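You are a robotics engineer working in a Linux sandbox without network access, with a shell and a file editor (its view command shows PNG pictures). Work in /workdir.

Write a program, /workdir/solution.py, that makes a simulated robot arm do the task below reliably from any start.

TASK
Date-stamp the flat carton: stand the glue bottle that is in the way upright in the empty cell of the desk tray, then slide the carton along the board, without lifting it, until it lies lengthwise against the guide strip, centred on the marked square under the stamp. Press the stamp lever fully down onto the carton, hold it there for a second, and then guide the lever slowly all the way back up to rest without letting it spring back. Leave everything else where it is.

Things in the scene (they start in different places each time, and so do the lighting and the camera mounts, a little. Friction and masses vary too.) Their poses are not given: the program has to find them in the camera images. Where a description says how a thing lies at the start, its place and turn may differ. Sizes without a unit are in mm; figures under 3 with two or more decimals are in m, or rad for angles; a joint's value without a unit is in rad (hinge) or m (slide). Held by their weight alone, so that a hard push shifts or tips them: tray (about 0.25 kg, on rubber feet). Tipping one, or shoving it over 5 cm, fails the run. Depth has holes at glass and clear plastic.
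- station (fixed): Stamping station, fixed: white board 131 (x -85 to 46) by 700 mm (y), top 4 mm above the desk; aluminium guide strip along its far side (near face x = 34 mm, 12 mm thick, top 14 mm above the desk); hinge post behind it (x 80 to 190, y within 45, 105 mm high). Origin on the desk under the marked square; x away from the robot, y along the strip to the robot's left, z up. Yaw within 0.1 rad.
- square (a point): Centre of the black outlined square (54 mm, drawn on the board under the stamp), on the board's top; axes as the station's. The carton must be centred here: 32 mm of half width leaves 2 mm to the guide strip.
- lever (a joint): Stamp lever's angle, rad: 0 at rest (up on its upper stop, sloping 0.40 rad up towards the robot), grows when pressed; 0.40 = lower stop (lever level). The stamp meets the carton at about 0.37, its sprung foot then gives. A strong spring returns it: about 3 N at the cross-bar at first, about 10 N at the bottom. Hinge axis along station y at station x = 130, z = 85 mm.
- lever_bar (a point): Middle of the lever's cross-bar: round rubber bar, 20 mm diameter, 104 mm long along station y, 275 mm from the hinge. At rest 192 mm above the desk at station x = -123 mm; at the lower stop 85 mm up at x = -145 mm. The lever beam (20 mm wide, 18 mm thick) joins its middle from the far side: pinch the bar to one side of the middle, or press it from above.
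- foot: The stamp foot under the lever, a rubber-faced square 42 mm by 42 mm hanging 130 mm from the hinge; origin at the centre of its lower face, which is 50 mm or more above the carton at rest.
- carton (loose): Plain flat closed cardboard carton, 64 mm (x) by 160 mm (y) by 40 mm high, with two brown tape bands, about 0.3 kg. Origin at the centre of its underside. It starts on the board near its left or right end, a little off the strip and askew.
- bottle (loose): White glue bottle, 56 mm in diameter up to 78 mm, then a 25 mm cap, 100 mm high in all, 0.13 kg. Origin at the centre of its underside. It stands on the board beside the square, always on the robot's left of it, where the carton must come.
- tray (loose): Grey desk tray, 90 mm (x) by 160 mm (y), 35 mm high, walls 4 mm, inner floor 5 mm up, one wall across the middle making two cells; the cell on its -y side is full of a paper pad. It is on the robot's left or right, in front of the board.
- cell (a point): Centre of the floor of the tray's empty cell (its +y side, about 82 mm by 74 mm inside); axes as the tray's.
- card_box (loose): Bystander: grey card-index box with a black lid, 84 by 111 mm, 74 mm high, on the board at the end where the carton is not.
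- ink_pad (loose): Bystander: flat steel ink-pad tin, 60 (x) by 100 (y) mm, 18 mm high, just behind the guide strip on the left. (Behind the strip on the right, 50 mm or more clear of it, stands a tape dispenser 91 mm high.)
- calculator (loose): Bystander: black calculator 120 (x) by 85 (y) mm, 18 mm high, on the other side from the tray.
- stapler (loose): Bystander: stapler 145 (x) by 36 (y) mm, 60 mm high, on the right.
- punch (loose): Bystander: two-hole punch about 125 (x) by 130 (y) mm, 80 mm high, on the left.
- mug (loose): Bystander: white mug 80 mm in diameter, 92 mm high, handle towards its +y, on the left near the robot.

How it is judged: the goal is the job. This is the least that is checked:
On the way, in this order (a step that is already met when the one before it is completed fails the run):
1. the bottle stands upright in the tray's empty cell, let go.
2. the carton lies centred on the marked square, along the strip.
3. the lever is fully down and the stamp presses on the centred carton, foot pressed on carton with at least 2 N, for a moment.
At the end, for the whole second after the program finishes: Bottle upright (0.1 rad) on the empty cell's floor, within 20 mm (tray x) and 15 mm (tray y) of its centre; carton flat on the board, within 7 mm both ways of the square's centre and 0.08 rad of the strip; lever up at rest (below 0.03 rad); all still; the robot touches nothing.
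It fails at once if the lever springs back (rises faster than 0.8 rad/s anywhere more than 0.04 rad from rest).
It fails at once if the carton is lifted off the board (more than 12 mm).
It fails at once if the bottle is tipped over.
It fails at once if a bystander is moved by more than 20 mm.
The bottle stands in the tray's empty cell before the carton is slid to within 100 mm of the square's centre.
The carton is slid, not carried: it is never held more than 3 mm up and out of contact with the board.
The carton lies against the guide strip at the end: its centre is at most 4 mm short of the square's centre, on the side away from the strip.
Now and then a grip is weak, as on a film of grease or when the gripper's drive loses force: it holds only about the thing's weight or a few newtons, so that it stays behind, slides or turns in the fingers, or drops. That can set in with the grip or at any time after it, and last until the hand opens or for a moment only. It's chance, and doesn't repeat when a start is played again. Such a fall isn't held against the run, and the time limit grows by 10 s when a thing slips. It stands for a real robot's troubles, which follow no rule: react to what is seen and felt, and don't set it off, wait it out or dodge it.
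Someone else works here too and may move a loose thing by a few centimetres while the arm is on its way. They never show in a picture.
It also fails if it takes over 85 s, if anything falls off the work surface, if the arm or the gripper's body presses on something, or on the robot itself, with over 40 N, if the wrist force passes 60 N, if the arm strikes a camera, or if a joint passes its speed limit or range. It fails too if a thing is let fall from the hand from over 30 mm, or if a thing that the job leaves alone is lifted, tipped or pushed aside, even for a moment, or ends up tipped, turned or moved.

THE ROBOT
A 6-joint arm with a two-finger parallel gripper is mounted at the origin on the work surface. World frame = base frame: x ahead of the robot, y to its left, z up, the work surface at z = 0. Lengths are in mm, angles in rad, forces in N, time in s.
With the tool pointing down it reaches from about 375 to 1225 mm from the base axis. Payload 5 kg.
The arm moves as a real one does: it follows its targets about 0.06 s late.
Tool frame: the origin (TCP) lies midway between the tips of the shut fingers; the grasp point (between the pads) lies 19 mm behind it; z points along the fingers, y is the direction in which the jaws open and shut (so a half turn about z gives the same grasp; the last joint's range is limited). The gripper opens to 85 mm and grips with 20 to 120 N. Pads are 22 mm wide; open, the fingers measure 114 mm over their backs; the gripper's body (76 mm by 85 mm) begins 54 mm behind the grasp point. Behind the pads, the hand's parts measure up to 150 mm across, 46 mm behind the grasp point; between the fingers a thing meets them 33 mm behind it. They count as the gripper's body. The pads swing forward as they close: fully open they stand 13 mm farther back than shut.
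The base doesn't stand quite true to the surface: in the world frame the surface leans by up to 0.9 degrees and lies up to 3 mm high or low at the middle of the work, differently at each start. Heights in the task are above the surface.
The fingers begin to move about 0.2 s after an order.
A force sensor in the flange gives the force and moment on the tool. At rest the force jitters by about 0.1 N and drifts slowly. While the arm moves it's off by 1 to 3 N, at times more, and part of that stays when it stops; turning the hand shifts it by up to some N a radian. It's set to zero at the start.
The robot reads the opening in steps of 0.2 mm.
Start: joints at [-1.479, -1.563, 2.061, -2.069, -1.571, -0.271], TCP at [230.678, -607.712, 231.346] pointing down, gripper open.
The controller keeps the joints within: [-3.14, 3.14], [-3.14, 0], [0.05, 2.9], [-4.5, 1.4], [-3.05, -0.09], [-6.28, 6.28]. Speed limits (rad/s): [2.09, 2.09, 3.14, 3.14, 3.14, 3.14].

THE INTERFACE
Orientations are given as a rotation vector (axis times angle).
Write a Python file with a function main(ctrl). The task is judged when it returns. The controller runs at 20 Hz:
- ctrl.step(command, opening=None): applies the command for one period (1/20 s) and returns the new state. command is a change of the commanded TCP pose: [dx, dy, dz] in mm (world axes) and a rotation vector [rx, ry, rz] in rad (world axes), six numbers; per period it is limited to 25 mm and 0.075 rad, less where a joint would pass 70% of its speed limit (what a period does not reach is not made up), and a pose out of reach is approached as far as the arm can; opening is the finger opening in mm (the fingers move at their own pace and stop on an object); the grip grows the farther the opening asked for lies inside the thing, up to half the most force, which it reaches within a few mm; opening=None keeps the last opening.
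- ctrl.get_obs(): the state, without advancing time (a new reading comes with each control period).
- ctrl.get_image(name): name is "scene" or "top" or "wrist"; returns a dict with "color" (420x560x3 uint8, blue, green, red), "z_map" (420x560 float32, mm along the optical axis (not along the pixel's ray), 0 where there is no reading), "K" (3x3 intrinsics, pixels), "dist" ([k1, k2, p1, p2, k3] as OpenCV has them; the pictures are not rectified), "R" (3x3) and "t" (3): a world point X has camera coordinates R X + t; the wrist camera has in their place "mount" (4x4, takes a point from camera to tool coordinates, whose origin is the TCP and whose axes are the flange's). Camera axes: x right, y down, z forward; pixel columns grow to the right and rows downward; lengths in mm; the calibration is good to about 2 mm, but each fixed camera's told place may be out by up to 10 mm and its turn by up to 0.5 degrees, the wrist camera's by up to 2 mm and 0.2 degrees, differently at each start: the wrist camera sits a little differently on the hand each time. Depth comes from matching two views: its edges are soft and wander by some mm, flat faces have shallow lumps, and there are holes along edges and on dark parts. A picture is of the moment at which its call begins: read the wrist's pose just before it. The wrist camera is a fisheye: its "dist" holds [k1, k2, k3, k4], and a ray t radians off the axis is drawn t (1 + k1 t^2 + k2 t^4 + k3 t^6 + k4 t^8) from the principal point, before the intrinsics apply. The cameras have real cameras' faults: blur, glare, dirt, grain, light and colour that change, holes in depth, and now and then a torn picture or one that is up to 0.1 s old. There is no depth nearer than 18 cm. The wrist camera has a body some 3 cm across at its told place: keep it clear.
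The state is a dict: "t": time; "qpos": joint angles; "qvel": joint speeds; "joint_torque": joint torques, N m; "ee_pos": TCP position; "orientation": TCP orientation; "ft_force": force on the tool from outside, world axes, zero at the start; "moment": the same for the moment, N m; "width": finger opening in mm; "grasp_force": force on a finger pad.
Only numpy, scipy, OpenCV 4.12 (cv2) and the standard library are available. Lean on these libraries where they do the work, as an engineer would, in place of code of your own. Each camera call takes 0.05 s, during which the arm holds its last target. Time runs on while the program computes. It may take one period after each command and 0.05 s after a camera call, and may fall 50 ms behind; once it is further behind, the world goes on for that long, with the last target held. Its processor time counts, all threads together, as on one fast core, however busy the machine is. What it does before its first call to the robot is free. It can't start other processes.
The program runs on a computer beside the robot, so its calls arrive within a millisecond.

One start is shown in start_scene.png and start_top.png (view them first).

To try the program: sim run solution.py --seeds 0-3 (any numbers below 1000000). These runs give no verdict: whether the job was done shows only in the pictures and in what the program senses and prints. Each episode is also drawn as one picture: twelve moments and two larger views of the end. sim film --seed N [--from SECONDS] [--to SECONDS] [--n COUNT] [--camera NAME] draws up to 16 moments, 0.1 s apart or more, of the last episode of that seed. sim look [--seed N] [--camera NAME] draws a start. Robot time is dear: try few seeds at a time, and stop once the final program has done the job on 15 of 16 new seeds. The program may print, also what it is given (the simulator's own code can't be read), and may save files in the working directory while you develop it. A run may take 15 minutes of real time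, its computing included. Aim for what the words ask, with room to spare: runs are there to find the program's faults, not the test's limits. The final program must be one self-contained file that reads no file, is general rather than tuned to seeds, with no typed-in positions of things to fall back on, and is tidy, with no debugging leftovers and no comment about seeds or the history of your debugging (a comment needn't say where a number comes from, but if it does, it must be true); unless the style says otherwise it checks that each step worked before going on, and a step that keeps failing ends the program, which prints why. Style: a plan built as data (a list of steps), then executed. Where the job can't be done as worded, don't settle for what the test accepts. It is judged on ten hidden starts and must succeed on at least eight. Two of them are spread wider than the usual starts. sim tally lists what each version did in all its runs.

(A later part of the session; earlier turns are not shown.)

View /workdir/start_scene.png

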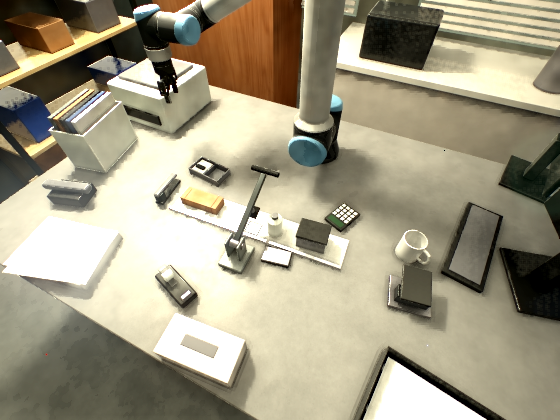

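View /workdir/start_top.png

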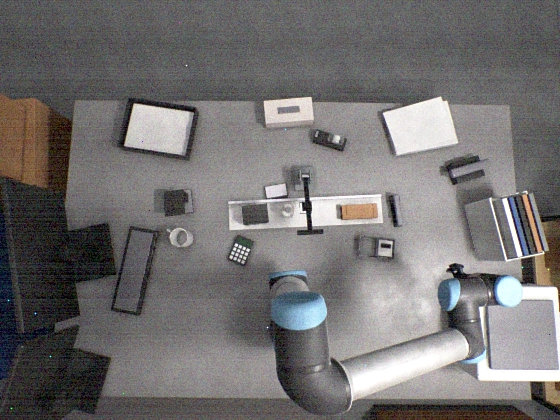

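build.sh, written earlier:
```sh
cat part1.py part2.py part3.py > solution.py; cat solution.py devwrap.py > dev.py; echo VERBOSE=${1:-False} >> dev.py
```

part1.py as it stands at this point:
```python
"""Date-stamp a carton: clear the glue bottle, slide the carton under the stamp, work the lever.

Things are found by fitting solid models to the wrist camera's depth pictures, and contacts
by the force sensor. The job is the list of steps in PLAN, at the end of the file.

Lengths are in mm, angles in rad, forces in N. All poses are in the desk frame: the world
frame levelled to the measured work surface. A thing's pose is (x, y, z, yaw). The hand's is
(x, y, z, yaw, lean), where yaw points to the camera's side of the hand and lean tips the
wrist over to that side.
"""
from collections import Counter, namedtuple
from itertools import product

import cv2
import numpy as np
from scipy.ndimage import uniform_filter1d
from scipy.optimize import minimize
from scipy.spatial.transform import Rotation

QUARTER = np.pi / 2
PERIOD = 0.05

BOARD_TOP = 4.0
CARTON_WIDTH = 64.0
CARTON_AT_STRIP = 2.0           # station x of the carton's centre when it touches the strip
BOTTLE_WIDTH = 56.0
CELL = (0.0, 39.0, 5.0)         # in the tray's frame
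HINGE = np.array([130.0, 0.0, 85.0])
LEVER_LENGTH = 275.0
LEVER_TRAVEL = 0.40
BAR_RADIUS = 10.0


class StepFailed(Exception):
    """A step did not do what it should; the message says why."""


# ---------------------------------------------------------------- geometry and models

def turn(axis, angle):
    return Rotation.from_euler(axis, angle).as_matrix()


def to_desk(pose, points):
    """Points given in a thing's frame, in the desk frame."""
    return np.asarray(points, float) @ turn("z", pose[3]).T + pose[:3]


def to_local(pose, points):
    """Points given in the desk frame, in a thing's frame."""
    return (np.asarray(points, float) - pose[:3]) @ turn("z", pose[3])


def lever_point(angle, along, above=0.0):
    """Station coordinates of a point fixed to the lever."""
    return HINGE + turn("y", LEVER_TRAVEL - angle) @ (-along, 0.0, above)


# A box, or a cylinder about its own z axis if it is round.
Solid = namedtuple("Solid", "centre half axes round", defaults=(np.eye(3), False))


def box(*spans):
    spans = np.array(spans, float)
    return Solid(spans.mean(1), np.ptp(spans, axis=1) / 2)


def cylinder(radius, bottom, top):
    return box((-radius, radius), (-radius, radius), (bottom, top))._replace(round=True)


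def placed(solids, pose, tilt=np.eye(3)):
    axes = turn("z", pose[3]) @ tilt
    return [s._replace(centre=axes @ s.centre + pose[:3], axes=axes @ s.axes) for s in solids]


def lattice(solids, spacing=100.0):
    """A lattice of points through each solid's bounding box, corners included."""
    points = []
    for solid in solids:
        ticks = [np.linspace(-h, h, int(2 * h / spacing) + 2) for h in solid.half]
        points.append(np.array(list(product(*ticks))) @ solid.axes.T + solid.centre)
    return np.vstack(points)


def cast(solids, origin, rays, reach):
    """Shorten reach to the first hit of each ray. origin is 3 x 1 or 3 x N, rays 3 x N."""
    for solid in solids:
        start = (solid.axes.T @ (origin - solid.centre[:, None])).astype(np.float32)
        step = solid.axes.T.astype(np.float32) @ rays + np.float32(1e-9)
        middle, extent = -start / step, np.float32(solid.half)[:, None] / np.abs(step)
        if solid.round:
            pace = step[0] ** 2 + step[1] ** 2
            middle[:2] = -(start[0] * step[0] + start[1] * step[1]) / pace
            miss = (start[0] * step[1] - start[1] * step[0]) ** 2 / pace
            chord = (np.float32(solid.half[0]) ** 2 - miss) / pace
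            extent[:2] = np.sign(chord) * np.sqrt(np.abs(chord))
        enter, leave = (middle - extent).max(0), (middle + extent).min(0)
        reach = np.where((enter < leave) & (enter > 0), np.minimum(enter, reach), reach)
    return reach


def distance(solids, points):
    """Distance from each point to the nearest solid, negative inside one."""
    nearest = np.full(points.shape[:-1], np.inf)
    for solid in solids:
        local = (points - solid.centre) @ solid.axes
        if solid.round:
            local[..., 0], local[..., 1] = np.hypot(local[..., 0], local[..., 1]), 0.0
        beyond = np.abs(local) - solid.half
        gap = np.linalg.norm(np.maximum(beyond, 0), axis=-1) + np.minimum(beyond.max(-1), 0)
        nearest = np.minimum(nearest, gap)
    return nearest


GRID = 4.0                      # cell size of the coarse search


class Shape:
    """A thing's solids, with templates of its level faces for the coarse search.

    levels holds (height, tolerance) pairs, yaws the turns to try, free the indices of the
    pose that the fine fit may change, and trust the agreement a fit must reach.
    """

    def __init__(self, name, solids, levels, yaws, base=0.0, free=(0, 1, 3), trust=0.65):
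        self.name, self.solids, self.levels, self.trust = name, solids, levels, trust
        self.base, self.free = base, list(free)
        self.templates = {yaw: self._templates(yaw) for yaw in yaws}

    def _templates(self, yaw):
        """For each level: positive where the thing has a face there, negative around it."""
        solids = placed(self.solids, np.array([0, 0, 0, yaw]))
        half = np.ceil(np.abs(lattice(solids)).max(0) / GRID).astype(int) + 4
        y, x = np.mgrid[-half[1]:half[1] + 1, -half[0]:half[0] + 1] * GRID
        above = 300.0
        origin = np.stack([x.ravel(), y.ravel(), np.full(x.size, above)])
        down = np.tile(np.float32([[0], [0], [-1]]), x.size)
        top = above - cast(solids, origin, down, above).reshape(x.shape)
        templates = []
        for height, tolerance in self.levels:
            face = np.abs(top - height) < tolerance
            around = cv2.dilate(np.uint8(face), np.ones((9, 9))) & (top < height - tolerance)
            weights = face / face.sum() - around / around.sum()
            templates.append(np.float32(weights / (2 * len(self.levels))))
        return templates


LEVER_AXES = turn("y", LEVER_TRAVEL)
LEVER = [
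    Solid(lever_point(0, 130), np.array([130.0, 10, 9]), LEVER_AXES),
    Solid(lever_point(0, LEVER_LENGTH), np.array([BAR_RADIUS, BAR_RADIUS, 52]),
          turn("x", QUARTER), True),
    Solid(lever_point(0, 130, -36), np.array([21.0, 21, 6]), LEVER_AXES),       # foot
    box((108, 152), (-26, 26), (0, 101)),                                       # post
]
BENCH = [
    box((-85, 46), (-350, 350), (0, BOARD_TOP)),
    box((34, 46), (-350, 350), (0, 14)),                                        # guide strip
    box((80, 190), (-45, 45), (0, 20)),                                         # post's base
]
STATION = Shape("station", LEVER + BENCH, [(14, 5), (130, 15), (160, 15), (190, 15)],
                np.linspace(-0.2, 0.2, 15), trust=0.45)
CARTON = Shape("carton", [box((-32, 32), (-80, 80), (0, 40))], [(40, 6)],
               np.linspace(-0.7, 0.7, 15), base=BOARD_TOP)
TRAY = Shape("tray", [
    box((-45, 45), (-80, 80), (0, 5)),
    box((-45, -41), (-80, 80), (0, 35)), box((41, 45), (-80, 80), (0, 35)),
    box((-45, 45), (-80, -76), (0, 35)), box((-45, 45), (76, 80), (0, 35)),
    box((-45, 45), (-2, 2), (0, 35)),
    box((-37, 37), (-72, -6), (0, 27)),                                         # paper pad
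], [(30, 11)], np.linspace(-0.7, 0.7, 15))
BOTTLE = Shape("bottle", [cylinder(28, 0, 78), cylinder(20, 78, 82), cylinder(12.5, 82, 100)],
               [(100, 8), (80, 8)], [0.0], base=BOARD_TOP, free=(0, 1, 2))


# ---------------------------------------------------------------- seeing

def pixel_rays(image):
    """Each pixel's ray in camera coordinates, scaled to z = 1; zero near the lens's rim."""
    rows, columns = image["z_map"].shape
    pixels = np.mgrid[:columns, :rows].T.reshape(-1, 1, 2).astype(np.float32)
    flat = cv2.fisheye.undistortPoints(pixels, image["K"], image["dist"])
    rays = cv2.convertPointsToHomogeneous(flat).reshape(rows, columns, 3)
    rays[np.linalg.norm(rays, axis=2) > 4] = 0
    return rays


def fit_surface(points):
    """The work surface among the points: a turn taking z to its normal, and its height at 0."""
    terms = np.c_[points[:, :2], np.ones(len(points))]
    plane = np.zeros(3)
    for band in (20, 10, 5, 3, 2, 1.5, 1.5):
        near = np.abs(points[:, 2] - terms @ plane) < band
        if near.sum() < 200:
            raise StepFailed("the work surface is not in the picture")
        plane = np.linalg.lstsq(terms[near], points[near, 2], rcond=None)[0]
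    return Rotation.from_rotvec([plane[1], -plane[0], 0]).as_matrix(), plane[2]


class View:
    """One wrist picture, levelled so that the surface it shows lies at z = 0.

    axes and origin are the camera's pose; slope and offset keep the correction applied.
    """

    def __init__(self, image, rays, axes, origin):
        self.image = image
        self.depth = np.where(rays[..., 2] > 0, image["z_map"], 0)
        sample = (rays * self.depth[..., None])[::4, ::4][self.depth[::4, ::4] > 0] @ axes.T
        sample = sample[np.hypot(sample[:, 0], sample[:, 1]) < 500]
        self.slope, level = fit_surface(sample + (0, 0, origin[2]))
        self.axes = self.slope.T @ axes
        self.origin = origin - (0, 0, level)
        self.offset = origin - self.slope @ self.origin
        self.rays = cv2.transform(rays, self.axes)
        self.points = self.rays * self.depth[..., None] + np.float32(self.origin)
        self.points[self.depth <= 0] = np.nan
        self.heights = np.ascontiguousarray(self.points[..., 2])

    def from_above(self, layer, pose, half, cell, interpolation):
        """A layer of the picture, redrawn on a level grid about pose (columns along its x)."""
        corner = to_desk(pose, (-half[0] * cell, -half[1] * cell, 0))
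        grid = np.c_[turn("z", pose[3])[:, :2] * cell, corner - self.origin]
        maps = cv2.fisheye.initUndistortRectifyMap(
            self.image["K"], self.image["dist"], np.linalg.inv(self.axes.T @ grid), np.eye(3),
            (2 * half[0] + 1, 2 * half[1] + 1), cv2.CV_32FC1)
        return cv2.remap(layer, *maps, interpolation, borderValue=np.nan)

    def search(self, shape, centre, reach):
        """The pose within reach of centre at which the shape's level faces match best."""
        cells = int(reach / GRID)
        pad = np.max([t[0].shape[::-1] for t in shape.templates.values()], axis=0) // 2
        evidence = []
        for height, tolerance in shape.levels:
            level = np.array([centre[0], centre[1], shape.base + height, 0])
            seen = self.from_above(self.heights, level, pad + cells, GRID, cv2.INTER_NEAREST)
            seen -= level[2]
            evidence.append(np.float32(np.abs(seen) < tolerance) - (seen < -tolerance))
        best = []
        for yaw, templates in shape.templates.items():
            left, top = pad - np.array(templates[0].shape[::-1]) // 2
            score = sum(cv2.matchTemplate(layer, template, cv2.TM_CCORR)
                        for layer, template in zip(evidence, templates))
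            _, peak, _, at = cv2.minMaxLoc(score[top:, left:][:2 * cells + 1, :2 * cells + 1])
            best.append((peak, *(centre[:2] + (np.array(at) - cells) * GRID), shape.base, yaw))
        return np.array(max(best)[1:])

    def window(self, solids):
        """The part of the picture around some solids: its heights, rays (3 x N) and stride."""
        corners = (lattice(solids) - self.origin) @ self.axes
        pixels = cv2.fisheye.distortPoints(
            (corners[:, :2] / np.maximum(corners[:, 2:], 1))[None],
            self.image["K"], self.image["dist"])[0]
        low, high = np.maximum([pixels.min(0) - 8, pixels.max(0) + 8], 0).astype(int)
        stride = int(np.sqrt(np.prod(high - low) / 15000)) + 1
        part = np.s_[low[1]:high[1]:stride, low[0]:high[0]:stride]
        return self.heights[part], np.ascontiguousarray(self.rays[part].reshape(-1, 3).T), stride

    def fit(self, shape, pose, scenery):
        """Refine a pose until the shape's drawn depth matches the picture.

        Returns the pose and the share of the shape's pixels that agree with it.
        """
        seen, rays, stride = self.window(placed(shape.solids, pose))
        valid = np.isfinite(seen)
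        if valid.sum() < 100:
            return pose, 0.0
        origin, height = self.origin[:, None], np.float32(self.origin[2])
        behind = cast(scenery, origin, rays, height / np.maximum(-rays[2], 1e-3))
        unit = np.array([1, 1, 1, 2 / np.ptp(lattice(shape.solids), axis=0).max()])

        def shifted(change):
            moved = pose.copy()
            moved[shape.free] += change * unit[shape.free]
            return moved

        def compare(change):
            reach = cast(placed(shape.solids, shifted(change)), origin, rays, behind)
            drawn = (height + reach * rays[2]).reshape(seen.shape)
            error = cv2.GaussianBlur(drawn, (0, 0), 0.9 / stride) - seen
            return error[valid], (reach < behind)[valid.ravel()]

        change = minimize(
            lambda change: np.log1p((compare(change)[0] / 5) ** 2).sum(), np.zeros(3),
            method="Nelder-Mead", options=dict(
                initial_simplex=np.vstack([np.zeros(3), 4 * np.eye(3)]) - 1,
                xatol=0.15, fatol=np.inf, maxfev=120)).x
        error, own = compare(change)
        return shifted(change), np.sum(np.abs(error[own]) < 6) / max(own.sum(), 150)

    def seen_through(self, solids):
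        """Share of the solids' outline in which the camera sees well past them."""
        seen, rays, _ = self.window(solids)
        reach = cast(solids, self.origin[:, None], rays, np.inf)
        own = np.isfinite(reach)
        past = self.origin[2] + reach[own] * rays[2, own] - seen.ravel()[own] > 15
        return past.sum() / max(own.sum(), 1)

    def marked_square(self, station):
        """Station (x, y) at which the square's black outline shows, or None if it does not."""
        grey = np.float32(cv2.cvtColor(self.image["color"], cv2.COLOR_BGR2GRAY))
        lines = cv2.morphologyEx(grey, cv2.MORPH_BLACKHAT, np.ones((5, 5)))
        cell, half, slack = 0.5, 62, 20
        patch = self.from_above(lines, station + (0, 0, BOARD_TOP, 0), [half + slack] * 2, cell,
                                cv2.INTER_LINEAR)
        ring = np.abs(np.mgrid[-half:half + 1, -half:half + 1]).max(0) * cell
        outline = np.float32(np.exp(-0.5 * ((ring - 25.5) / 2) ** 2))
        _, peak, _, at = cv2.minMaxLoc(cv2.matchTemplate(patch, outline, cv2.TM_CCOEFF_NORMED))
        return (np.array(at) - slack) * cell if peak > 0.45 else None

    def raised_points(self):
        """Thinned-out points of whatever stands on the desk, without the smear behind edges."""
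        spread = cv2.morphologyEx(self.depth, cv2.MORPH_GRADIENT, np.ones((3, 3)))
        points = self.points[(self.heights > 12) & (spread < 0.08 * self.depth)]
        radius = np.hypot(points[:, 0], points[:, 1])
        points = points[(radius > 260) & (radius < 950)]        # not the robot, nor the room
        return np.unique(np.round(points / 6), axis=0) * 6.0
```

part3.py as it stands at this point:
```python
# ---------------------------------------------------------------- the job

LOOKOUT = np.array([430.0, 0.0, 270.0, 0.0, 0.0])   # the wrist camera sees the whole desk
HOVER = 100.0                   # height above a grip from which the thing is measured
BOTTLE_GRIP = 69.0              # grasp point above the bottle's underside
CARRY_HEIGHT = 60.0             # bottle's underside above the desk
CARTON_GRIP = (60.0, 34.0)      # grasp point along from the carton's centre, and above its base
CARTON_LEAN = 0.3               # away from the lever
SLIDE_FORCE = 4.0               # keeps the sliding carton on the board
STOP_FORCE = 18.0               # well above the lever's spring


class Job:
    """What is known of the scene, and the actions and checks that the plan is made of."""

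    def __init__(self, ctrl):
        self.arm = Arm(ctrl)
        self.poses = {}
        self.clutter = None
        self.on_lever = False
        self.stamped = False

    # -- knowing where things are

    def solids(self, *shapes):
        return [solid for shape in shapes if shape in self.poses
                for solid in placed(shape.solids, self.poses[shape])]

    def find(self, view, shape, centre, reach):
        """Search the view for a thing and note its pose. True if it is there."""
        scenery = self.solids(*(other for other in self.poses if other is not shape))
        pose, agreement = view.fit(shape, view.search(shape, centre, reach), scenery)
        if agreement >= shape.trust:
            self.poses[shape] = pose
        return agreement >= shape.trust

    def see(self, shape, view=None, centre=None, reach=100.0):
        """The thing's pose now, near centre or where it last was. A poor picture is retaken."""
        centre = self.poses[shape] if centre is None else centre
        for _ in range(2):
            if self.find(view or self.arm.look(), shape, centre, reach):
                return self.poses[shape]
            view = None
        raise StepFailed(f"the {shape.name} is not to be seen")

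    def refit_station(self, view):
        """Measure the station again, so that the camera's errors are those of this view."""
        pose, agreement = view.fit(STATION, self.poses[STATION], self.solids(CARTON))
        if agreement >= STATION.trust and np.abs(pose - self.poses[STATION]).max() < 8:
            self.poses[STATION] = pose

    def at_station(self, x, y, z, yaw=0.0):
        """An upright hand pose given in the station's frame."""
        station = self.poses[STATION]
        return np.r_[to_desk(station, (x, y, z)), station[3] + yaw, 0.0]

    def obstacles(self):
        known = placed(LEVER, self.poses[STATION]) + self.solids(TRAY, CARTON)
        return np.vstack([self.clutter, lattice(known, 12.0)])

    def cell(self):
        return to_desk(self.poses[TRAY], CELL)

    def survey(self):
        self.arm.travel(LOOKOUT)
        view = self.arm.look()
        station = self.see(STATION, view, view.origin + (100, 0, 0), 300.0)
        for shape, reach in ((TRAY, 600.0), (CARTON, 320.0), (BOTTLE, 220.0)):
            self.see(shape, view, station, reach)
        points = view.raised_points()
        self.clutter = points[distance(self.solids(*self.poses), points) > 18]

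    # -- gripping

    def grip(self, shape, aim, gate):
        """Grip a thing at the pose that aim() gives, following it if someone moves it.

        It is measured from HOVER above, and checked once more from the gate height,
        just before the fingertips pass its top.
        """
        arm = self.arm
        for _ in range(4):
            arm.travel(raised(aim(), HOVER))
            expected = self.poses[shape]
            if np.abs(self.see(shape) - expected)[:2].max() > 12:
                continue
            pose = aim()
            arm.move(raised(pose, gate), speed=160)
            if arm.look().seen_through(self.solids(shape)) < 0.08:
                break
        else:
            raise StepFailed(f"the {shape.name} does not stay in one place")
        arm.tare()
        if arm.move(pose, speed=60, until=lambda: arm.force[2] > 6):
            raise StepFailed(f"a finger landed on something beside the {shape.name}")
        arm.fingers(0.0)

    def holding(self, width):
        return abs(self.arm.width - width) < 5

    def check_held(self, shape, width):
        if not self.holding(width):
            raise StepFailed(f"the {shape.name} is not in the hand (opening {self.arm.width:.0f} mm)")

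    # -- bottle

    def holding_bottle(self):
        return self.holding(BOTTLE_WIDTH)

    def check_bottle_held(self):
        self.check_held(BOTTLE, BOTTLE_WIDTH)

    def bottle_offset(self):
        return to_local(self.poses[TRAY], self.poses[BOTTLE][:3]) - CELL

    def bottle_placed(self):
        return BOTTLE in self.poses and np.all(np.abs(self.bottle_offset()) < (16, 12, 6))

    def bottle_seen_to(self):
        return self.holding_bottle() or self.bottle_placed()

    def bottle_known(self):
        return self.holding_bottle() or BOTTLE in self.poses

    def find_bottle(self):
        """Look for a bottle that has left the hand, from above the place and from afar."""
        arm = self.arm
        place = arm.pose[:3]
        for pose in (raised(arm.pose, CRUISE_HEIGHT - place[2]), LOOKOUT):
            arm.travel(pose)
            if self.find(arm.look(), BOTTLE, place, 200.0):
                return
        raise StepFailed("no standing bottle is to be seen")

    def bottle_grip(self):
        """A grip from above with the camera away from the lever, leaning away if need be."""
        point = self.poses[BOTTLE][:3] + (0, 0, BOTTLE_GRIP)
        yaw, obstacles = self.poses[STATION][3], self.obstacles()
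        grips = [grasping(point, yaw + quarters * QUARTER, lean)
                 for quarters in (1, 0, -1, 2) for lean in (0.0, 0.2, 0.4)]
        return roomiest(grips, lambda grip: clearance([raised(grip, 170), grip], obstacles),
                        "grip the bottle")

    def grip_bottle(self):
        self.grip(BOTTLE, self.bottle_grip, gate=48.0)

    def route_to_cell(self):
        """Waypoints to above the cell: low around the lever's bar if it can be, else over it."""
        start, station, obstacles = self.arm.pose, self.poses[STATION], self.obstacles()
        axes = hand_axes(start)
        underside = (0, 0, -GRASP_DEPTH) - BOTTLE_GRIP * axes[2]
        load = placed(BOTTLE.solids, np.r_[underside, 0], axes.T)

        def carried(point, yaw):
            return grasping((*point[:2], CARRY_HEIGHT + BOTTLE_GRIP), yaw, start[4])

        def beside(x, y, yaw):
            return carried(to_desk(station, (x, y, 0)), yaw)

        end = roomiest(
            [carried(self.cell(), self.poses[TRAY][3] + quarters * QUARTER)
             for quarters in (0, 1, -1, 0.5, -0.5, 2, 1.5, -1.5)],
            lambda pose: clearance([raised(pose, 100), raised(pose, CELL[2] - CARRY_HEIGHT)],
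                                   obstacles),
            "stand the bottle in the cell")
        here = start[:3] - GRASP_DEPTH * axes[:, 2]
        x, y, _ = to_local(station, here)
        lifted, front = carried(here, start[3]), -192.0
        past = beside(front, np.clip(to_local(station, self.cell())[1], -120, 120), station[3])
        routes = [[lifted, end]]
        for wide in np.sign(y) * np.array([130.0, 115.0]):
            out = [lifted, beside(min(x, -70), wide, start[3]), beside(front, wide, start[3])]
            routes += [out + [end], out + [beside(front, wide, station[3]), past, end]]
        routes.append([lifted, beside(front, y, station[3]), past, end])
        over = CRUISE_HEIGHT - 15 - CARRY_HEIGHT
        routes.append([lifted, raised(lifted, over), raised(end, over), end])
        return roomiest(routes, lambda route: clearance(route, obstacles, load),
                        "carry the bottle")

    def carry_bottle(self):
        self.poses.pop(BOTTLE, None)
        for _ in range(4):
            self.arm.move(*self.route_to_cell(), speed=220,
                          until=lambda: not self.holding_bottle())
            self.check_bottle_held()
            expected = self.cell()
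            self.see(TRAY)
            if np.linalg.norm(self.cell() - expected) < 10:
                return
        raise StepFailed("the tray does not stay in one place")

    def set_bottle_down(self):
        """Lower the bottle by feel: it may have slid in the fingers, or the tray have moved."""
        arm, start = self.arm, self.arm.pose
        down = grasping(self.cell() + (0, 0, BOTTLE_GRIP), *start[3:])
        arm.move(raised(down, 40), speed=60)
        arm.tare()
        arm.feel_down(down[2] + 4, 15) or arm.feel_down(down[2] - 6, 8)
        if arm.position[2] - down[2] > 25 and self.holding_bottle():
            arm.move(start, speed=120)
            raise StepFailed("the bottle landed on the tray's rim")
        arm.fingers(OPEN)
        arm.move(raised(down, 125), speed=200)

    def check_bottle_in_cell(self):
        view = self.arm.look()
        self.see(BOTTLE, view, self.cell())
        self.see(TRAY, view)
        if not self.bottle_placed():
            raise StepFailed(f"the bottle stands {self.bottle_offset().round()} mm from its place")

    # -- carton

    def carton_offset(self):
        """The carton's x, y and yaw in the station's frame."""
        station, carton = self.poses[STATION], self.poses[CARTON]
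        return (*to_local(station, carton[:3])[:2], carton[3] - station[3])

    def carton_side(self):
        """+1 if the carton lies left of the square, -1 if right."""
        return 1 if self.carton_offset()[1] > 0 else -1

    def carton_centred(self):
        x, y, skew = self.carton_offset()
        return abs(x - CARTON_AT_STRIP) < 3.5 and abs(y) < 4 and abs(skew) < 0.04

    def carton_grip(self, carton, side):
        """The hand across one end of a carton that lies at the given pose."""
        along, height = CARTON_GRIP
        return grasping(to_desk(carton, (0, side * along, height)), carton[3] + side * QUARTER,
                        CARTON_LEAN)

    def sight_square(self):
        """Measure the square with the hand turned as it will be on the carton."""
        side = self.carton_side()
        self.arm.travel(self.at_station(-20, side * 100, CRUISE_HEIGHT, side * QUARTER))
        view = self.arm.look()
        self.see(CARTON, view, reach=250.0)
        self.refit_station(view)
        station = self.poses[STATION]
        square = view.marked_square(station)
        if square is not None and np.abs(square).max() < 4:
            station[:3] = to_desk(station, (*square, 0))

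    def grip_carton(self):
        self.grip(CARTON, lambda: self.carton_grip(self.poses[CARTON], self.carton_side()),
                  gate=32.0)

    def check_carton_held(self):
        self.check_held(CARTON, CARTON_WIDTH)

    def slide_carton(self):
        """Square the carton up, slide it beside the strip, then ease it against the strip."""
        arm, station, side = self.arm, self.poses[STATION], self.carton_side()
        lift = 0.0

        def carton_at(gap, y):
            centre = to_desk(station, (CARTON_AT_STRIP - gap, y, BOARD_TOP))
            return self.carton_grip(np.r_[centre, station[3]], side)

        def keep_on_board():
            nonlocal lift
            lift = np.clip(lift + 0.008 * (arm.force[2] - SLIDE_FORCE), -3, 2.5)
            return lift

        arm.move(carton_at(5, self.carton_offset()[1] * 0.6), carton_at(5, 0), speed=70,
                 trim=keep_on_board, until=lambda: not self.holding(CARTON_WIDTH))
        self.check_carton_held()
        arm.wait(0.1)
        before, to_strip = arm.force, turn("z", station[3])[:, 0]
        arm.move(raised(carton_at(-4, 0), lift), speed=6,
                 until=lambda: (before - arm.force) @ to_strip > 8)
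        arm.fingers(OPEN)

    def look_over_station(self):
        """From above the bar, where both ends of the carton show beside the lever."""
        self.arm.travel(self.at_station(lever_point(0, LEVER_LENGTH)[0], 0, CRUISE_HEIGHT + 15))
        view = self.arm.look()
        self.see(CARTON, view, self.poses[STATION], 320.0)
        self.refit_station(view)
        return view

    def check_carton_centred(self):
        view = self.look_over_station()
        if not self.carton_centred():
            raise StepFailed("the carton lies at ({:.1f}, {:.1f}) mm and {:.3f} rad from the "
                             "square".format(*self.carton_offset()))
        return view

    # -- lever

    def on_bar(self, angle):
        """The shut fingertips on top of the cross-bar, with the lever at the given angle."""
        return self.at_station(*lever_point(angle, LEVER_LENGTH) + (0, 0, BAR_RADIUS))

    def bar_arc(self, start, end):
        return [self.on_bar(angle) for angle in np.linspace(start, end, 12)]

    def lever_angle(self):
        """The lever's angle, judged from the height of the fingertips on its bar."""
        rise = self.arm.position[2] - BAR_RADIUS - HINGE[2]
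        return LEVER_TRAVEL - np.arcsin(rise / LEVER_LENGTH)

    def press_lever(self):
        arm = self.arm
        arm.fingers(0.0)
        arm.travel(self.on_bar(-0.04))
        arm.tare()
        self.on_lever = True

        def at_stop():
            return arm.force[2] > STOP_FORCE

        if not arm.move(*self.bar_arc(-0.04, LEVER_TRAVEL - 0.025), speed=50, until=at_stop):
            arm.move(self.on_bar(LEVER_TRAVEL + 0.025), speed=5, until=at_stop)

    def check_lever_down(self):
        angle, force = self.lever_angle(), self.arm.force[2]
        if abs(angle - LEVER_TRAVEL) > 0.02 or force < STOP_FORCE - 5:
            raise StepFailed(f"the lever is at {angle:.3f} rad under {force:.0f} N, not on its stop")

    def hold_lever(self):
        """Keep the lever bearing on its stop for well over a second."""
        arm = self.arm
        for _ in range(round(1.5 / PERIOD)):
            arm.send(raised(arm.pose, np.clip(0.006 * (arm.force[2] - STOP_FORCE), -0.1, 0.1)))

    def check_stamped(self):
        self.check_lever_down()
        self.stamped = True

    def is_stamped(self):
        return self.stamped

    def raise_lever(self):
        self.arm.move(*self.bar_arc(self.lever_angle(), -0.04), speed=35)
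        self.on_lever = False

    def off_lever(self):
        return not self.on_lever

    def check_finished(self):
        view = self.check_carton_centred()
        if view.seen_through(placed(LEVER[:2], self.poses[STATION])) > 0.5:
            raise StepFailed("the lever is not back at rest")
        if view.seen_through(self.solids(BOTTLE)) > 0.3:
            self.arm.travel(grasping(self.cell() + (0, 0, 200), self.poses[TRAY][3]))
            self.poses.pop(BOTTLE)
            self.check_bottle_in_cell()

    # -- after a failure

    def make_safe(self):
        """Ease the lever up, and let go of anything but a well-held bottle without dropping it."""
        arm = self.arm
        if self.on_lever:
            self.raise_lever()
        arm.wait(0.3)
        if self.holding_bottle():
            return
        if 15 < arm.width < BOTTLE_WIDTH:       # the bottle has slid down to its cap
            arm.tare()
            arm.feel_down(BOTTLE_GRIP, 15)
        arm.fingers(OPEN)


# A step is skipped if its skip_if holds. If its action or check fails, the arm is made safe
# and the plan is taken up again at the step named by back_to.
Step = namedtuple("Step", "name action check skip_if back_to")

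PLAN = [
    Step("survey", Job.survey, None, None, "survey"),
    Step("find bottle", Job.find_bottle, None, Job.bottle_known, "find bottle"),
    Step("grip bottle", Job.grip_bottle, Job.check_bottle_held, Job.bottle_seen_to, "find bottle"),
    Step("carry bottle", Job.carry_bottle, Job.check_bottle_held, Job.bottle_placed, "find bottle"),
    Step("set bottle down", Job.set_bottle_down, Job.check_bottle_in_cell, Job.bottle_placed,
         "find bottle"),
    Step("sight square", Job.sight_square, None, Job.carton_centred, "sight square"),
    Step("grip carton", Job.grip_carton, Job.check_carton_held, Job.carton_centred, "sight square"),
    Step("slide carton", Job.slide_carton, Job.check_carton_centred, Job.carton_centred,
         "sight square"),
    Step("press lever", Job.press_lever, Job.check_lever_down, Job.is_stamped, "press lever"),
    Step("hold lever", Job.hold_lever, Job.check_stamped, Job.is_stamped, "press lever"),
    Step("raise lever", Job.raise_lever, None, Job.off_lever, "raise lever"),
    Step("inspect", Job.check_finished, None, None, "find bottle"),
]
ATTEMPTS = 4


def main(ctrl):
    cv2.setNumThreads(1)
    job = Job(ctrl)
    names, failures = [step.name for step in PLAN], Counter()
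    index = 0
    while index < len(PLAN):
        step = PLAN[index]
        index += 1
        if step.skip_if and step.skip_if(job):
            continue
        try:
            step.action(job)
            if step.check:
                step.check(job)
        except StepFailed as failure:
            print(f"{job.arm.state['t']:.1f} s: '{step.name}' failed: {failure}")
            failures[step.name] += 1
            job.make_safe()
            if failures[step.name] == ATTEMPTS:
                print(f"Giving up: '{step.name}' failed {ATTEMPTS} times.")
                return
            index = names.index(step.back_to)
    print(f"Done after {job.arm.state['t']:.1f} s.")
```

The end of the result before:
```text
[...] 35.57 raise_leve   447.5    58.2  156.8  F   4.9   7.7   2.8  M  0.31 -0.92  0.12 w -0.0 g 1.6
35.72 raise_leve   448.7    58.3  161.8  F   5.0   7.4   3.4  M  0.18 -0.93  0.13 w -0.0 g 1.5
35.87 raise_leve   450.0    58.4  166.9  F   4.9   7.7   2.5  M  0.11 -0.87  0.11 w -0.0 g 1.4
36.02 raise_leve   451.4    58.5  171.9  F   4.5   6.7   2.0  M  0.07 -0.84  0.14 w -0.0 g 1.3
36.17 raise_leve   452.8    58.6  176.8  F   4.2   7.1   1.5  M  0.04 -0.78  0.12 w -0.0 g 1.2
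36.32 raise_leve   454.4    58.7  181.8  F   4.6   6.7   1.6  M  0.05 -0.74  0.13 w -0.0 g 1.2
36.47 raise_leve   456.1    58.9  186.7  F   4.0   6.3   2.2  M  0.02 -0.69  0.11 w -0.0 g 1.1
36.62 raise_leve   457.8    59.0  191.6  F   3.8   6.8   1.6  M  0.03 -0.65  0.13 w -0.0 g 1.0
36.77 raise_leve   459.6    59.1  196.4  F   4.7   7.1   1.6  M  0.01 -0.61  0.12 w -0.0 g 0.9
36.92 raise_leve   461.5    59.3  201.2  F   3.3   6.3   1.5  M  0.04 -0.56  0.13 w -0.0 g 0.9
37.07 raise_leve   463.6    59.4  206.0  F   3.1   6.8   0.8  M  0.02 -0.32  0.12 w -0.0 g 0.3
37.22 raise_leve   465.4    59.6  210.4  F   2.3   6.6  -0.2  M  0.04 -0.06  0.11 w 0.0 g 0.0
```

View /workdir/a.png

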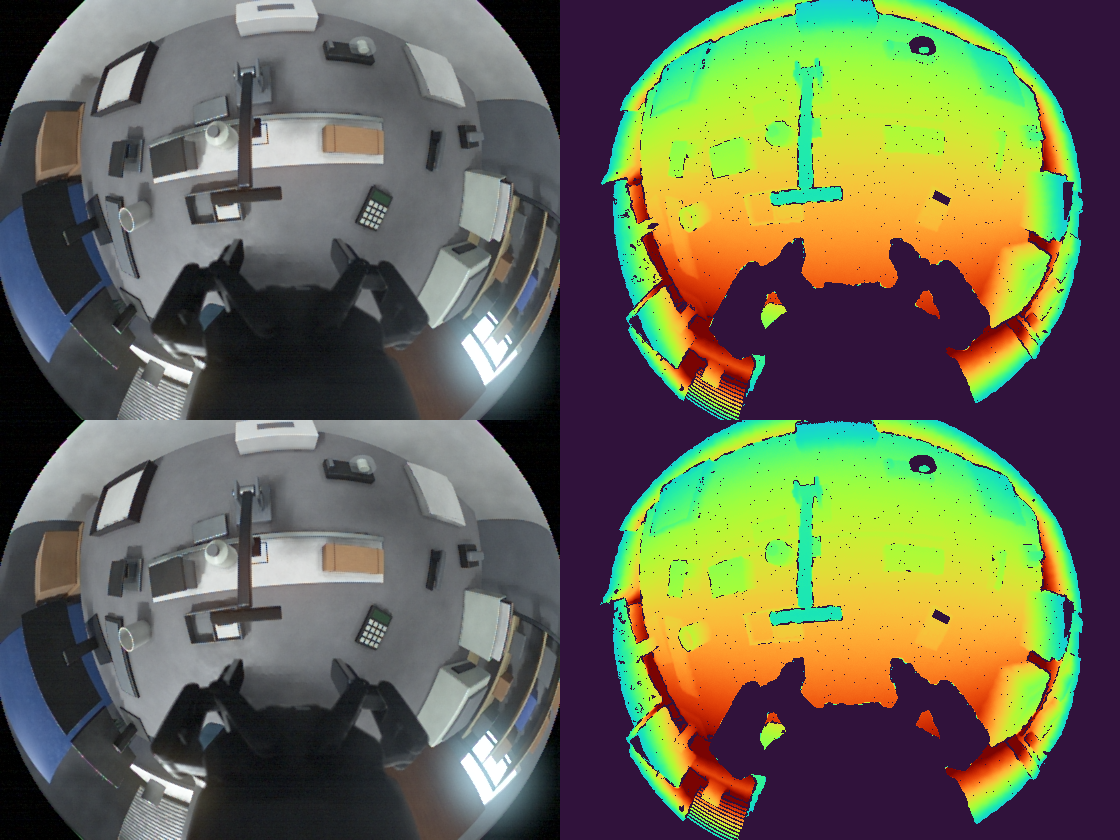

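```bash
cd /workdir; python3 - <<'E'
s=open('part1.py').read()
old=s[s.index("        best = []\n"):s.index("    def window")]
new='''        scores = []
        for templates in shape.templates.values():
            left, top = pad - np.array(templates[0].shape[::-1]) // 2
            score = sum(cv2.matchTemplate(layer, template, cv2.TM_CCORR)
                        for layer, template in zip(evidence, templates))
            scores.append(score[top:, left:][:2 * cells + 1, :2 * cells + 1])
        best, yaws = np.max(scores, axis=0), list(shape.templates)
        for _ in range(3):
            at = cv2.minMaxLoc(best)[3]
            yaw = yaws[np.argmax([score[at[::-1]] for score in scores])]
            yield np.r_[centre[:2] + (np.array(at) - cells) * GRID, shape.base, yaw]
            cv2.circle(best, at, 8, -1.0, cv2.FILLED)

'''
s=s.replace(old,new).replace('"""The pose within reach of centre at which the shape\'s level faces match best."""','"""The few poses within reach of centre at which the shape\'s level faces match best."""')
s=s.replace("[(30, 11)]","[(30, 11), (5, 2.5)]")
open('part1.py','w').write(s)
s=open('part3.py').read()
s=s.replace('''        pose, agreement = view.fit(shape, view.search(shape, centre, reach), scenery)
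        if agreement >= shape.trust:
            self.poses[shape] = pose
        return agreement >= shape.trust
''','''        for guess in view.search(shape, centre, reach):
            pose, agreement = view.fit(shape, guess, scenery)
            if agreement >= shape.trust:
                self.poses[shape] = pose
                return True
        return False
''')
s=s.replace("LOOKOUT = np.array([430.0, 0.0, 270.0, 0.0, 0.0])   # the wrist camera sees the whole desk\n","""# Hand poses from which the wrist camera sees the whole desk, tried in turn.
LOOKOUTS = [np.array([430.0, y, 270.0, 0.0, 0.0]) for y in (0.0, 160.0, -160.0)]
""")
s=s.replace("        self.arm.travel(LOOKOUT)\n","        self.arm.travel(next(self.lookouts))\n").replace("place[2]), LOOKOUT)","place[2]), next(self.lookouts))")
s=s.replace("        self.clutter = None\n","        self.lookouts = cycle(LOOKOUTS)\n        self.clutter = None\n")
s=s.replace("carton_at(5, self.carton_offset()[1] * 0.6), carton_at(5, 0)","carton_at(7, self.carton_offset()[1] * 0.6), carton_at(7, 0)").replace("carton_at(-4, 0)","carton_at(-6, 0)")
s=s.replace('''        """The shut fingertips on top of the cross-bar, with the lever at the given angle."""
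        return self.at_station(*lever_point(angle, LEVER_LENGTH) + (0, 0, BAR_RADIUS))
''','''        """The shut fingertips on top of the cross-bar, rolling on it as the lever turns."""
        roll = BAR_RADIUS * (LEVER_TRAVEL / 2 - angle)
        return self.at_station(*lever_point(angle, LEVER_LENGTH) + (roll, 0, BAR_RADIUS))
''')
s=s.replace("LEVER_TRAVEL - 0.025), speed=50","LEVER_TRAVEL - 0.045), speed=50").replace("speed=5, until=at_stop","speed=7, until=at_stop").replace("-0.04)","-0.05)").replace("(-0.04,","(-0.05,").replace("LEVER_TRAVEL) > 0.02 or","LEVER_TRAVEL) > 0.03 or")
open('part3.py','w').write(s)
E
sed -i 's/from itertools import product/from itertools import cycle, product/' part1.py
cat > summ.py <<'E'
import pickle,sys,glob,os,numpy as np
np.set_printoptions(precision=1,suppress=True,linewidth=220)
n=int(sys.argv[1])
for f in sorted(glob.glob('data/r_*'),key=os.path.getmtime)[-n:]:
    d=pickle.load(open(f,'rb')); ev=d['ev']; L=d['log']
    P=lambda s:(s['ee_pos']-d['offset'])@d['slope']
    seq=lambda nm:[(np.array(e.split('[')[1].split(']')[0].split(),float),float(e.split('q')[-1])) for e in ev if 'fit '+nm in e]
    print(f[7:-4],'t=%.1f'%L[-1][3]['t'],'st',d['poses']['station'][:2],'tray',d['poses']['tray'][:2])
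    for nm in ('bottle','tray','carton','station'):
        s=seq(nm); print('    %-7s'%nm,' '.join('%.0f(%.2f)'%(np.linalg.norm(b[0][:2]-a[0][:2]),b[1]) for a,b in zip(s[:1]+s,s)))
    print('    ',[e.split('room')[1].split('[')[1] for e in ev if 'room' in e],'thr',[e.split()[-1] for e in ev if 'through' in e],'sq',[e.split('square')[1] for e in ev if '  square' in e])
    h=[s for t,c,o,s in L if t=='hold_lever']; sb=[P(s)[2] for t,c,o,s in L if t=='set_bottle_down']
    g=[s['grasp_force'] for t,c,o,s in L if t in('carry_bottle',)]; g2=[s['grasp_force'] for t,c,o,s in L if t in('slide_carton',) and 55<s['width']<64]
    print('     stop z %.1f'%(P(h[-1])[2] if h else -1),'set z %.1f'%min(sb or [-1]),'ming %.0f %.0f'%(min(g or [-1]),min(g2 or [-1])),[e.split('CARTON')[1] for e in ev if 'CARTON' in e])
E
sh build.sh; time sim run dev.py --seeds 2-7; python3 summ.py 6
```

```text
seed 2: ran (46.97 s, 0.42 s of it while the program computed)
  peaks (forces smoothed over 0.04 s; joint_speed as a share of its limit): {'wrist_N': 26.11, 'joint_speed': 0.45}; upsets: ['tray was moved 19 mm at 10.3 s']
  printed:
    Done after 45.6 s.
    /workdir/data/r_13171.pkl end t=45.6
seed 3: ran (44.73 s, 1.13 s of it while the program computed)
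  peaks (forces smoothed over 0.04 s; joint_speed as a share of its limit): {'wrist_N': 23.53, 'joint_speed': 0.53}; upsets: ['tray was moved 25 mm at 8.9 s']
  printed:
    Done after 43.3 s.
    /workdir/data/r_31662.pkl end t=43.3
seed 4: ran (44.67 s, 0.52 s of it while the program computed)
  peaks (forces smoothed over 0.04 s; joint_speed as a share of its limit): {'wrist_N': 25.35, 'joint_speed': 0.55}
  printed:
    Done after 43.3 s.
    /workdir/data/r_91616.pkl end t=43.3
seed 5: ran (51.93 s, 0.23 s of it while the program computed)
  peaks (forces smoothed over 0.04 s; joint_speed as a share of its limit): {'wrist_N': 22.69, 'joint_speed': 0.5}
  printed:
    28.4 s: 'slide carton' failed: the carton lies at (2.4, 5.1) mm and -0.000 rad from the square
    Done after 50.6 s.
    /workdir/data/r_74195.pkl end t=50.6
seed 6: ran (45.98 s, 0.33 s of it while the program computed)
  peaks (forces smoothed over 0.04 s; joint_speed as a share of its limit): {'wrist_N': 25.79, 'joint_speed': 0.45}
  printed:
    Done after 44.6 s.
    /workdir/data/r_30539.pkl end t=44.6
seed 7: ran (44.65 s, 1.2 s of it while the program computed)
  peaks (forces smoothed over 0.04 s; joint_speed as a share of its limit): {'wrist_N': 24.86, 'joint_speed': 0.55}
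  printed:
    Done after 43.3 s.
    /workdir/data/r_98533.pkl end t=43.3
seed 2 drawn, picture: /workdir/pics/film_14_2.png
seed 3 drawn, picture: /workdir/pics/film_14_3.png
seed 4 drawn, picture: /workdir/pics/film_14_4.png
seed 5 drawn, picture: /workdir/pics/film_14_5.png
seed 6 drawn, picture: /workdir/pics/film_14_6.png
seed 7 drawn, picture: /workdir/pics/film_14_7.png
6 run
13171 t=45.6 st [564.5 -96.5] tray [ 395.8 -246.7]
    bottle  0(0.88) 3(0.95) 258(0.92)
    tray    0(0.84) 18(0.81) 4(0.82) 0(0.79)
    carton  0(0.97) 4(0.97) 0(0.98) 226(0.91) 1(0.91)
    station 0(0.65) 2(0.91) 2(0.77) 1(0.78)
     ['35.4]', '34.3]', '16.7]', '-20.0, -15.0, 16.7]', '10.8, 20.0]', '16.4]'] thr ['0.027', '0.010', '0.055', '0.093'] sq [' [1. 0.]']
     stop z 92.8 set z 53.9 ming 63 64 [' [ 0.481 -2.23   0.008]', ' [ 1.06  -1.916  0.007]']
31662 t=43.3 st [553.2  -0.4] tray [290.3 337.8]
    bottle  0(0.89) 0(0.96) 396(0.95)
    tray    0(0.89) 26(0.88) 0(0.87) 0(0.84)
    carton  0(0.96) 1(0.97) 1(0.98) 246(0.93) 1(0.93)
    station 0(0.65) 0(0.92) 1(0.78) 1(0.77)
     ['8.6, 8.6, 8.8, -19.5, -19.3, -19.6, 8.6, -10.1, -29.2, -19.5, -19.6, -20.4]', '8.4, 8.4, 8.5, -19.9, -19.7, -19.8, 8.4, -10.4, -29.2, -19.9, -19.1, -19.9]', '17.2]', '2.7, 10.3, 8.1, 10.3, -0.9, -29.0, 8.5]', '17.2]', '25.0]'] thr ['0.025', '0.006', '0.027', '0.040'] sq [' [0.5 0. ]']
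     stop z 92.7 set z 56.9 ming 63 63 [' [ 1.593  1.491 -0.002]', ' [0.002 1.098 0.001]']
91616 t=43.3 st [567.5 -27.6] tray [ 339.  -346.3]
    bottle  0(0.90) 1(0.94) 422(0.89)
    tray    0(0.93) 2(0.78) 1(0.78)
    carton  0(0.95) 2(0.95) 1(0.98) 231(0.88) 1(0.91)
    station 0(0.64) 3(0.92) 2(0.76) 1(0.76)
     ['17.7]', '17.8]', '20.0]', '-19.7, -13.2, 10.0, -13.3, 8.5, -19.4, 17.8]'] thr ['0.039', '0.013', '0.049', '0.035'] sq [' [0.5 1. ]']
     stop z 92.7 set z 53.4 ming 63 63 [' [ 2.124 -2.545  0.003]', ' [ 0.943 -0.346  0.003]']
74195 t=50.6 st [588.1 130.2] tray [326.7 296.6]
    bottle  0(0.85) 2(0.95) 291(0.92)
    tray    0(0.89) 1(0.80) 0(0.80)
    carton  0(0.96) 1(0.97) 1(0.98) 224(0.93) 1(0.94) 0(0.97) 6(0.92) 1(0.93)
    station 0(0.66) 2(0.93) 1(0.78) 1(0.94) 1(0.78) 1(0.78)
     ['34.2]', '35.8]', '20.0]', '16.0]'] thr ['0.033', '0.002', '0.002', '0.031', '0.034'] sq [' [ 0.  -0.5]', ' None']
     stop z 95.6 set z 55.9 ming 63 12 [' [ 2.356  5.148 -0.   ]', ' [ 2.159 -0.255  0.003]', ' [ 1.269 -0.04   0.001]']
98533 t=43.3 st [559.5 -47.9] tray [ 361.1 -351.5]
    bottle  0(0.92) 2(0.96) 362(0.95)
    tray    0(0.89) 1(0.87) 0(0.84)
    carton  0(0.96) 2(0.97) 1(0.98) 234(0.90) 1(0.93)
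    station 0(0.65) 1(0.93) 1(0.79) 0(0.79)
     ['4.9, 4.9, 5.3, -18.8, -18.5, -18.0, 4.9, -9.9, -28.7, -18.8, -19.4, -18.3]', '4.1, 4.1, 4.1, -19.1, -17.9, -18.6, 4.1, -11.3, -30.2, -19.1, -18.5, -18.8]', '17.2]', '-19.7, -19.9, -12.4, -19.4, -12.4, -28.9, 4.1]'] thr ['0.021', '0.004', '0.032', '0.041'] sq [' [0.5 0. ]']
     stop z 93.4 set z 55.4 ming 63 63 [' [ 1.463 -0.194  0.009]', ' [ 0.005 -0.83   0.011]']
30539 t=44.6 st [546.2  65.2] tray [ 343.  -379.4]
    bottle  0(0.97) 2(0.94) 539(0.92)
    tray    0(0.93) 2(0.79) 0(0.79)
    carton  0(0.95) 1(0.96) 2(0.98) 234(0.93) 1(0.93)
    station 0(0.65) 1(0.93) 1(0.79) 1(0.80)
     ['31.9]', '33.1]', '20.0]', '-27.3, -14.4, 16.0]'] thr ['0.036', '0.005', '0.064', '0.024'] sq [' [1.5 0. ]']
     stop z 91.1 set z 54.1 ming 63 65 [' [ 0.695 -0.875  0.001]', ' [ 0.695 -1.77   0.   ]']

real	1m21.591s
user	0m0.031s
sys	0m0.000s
```

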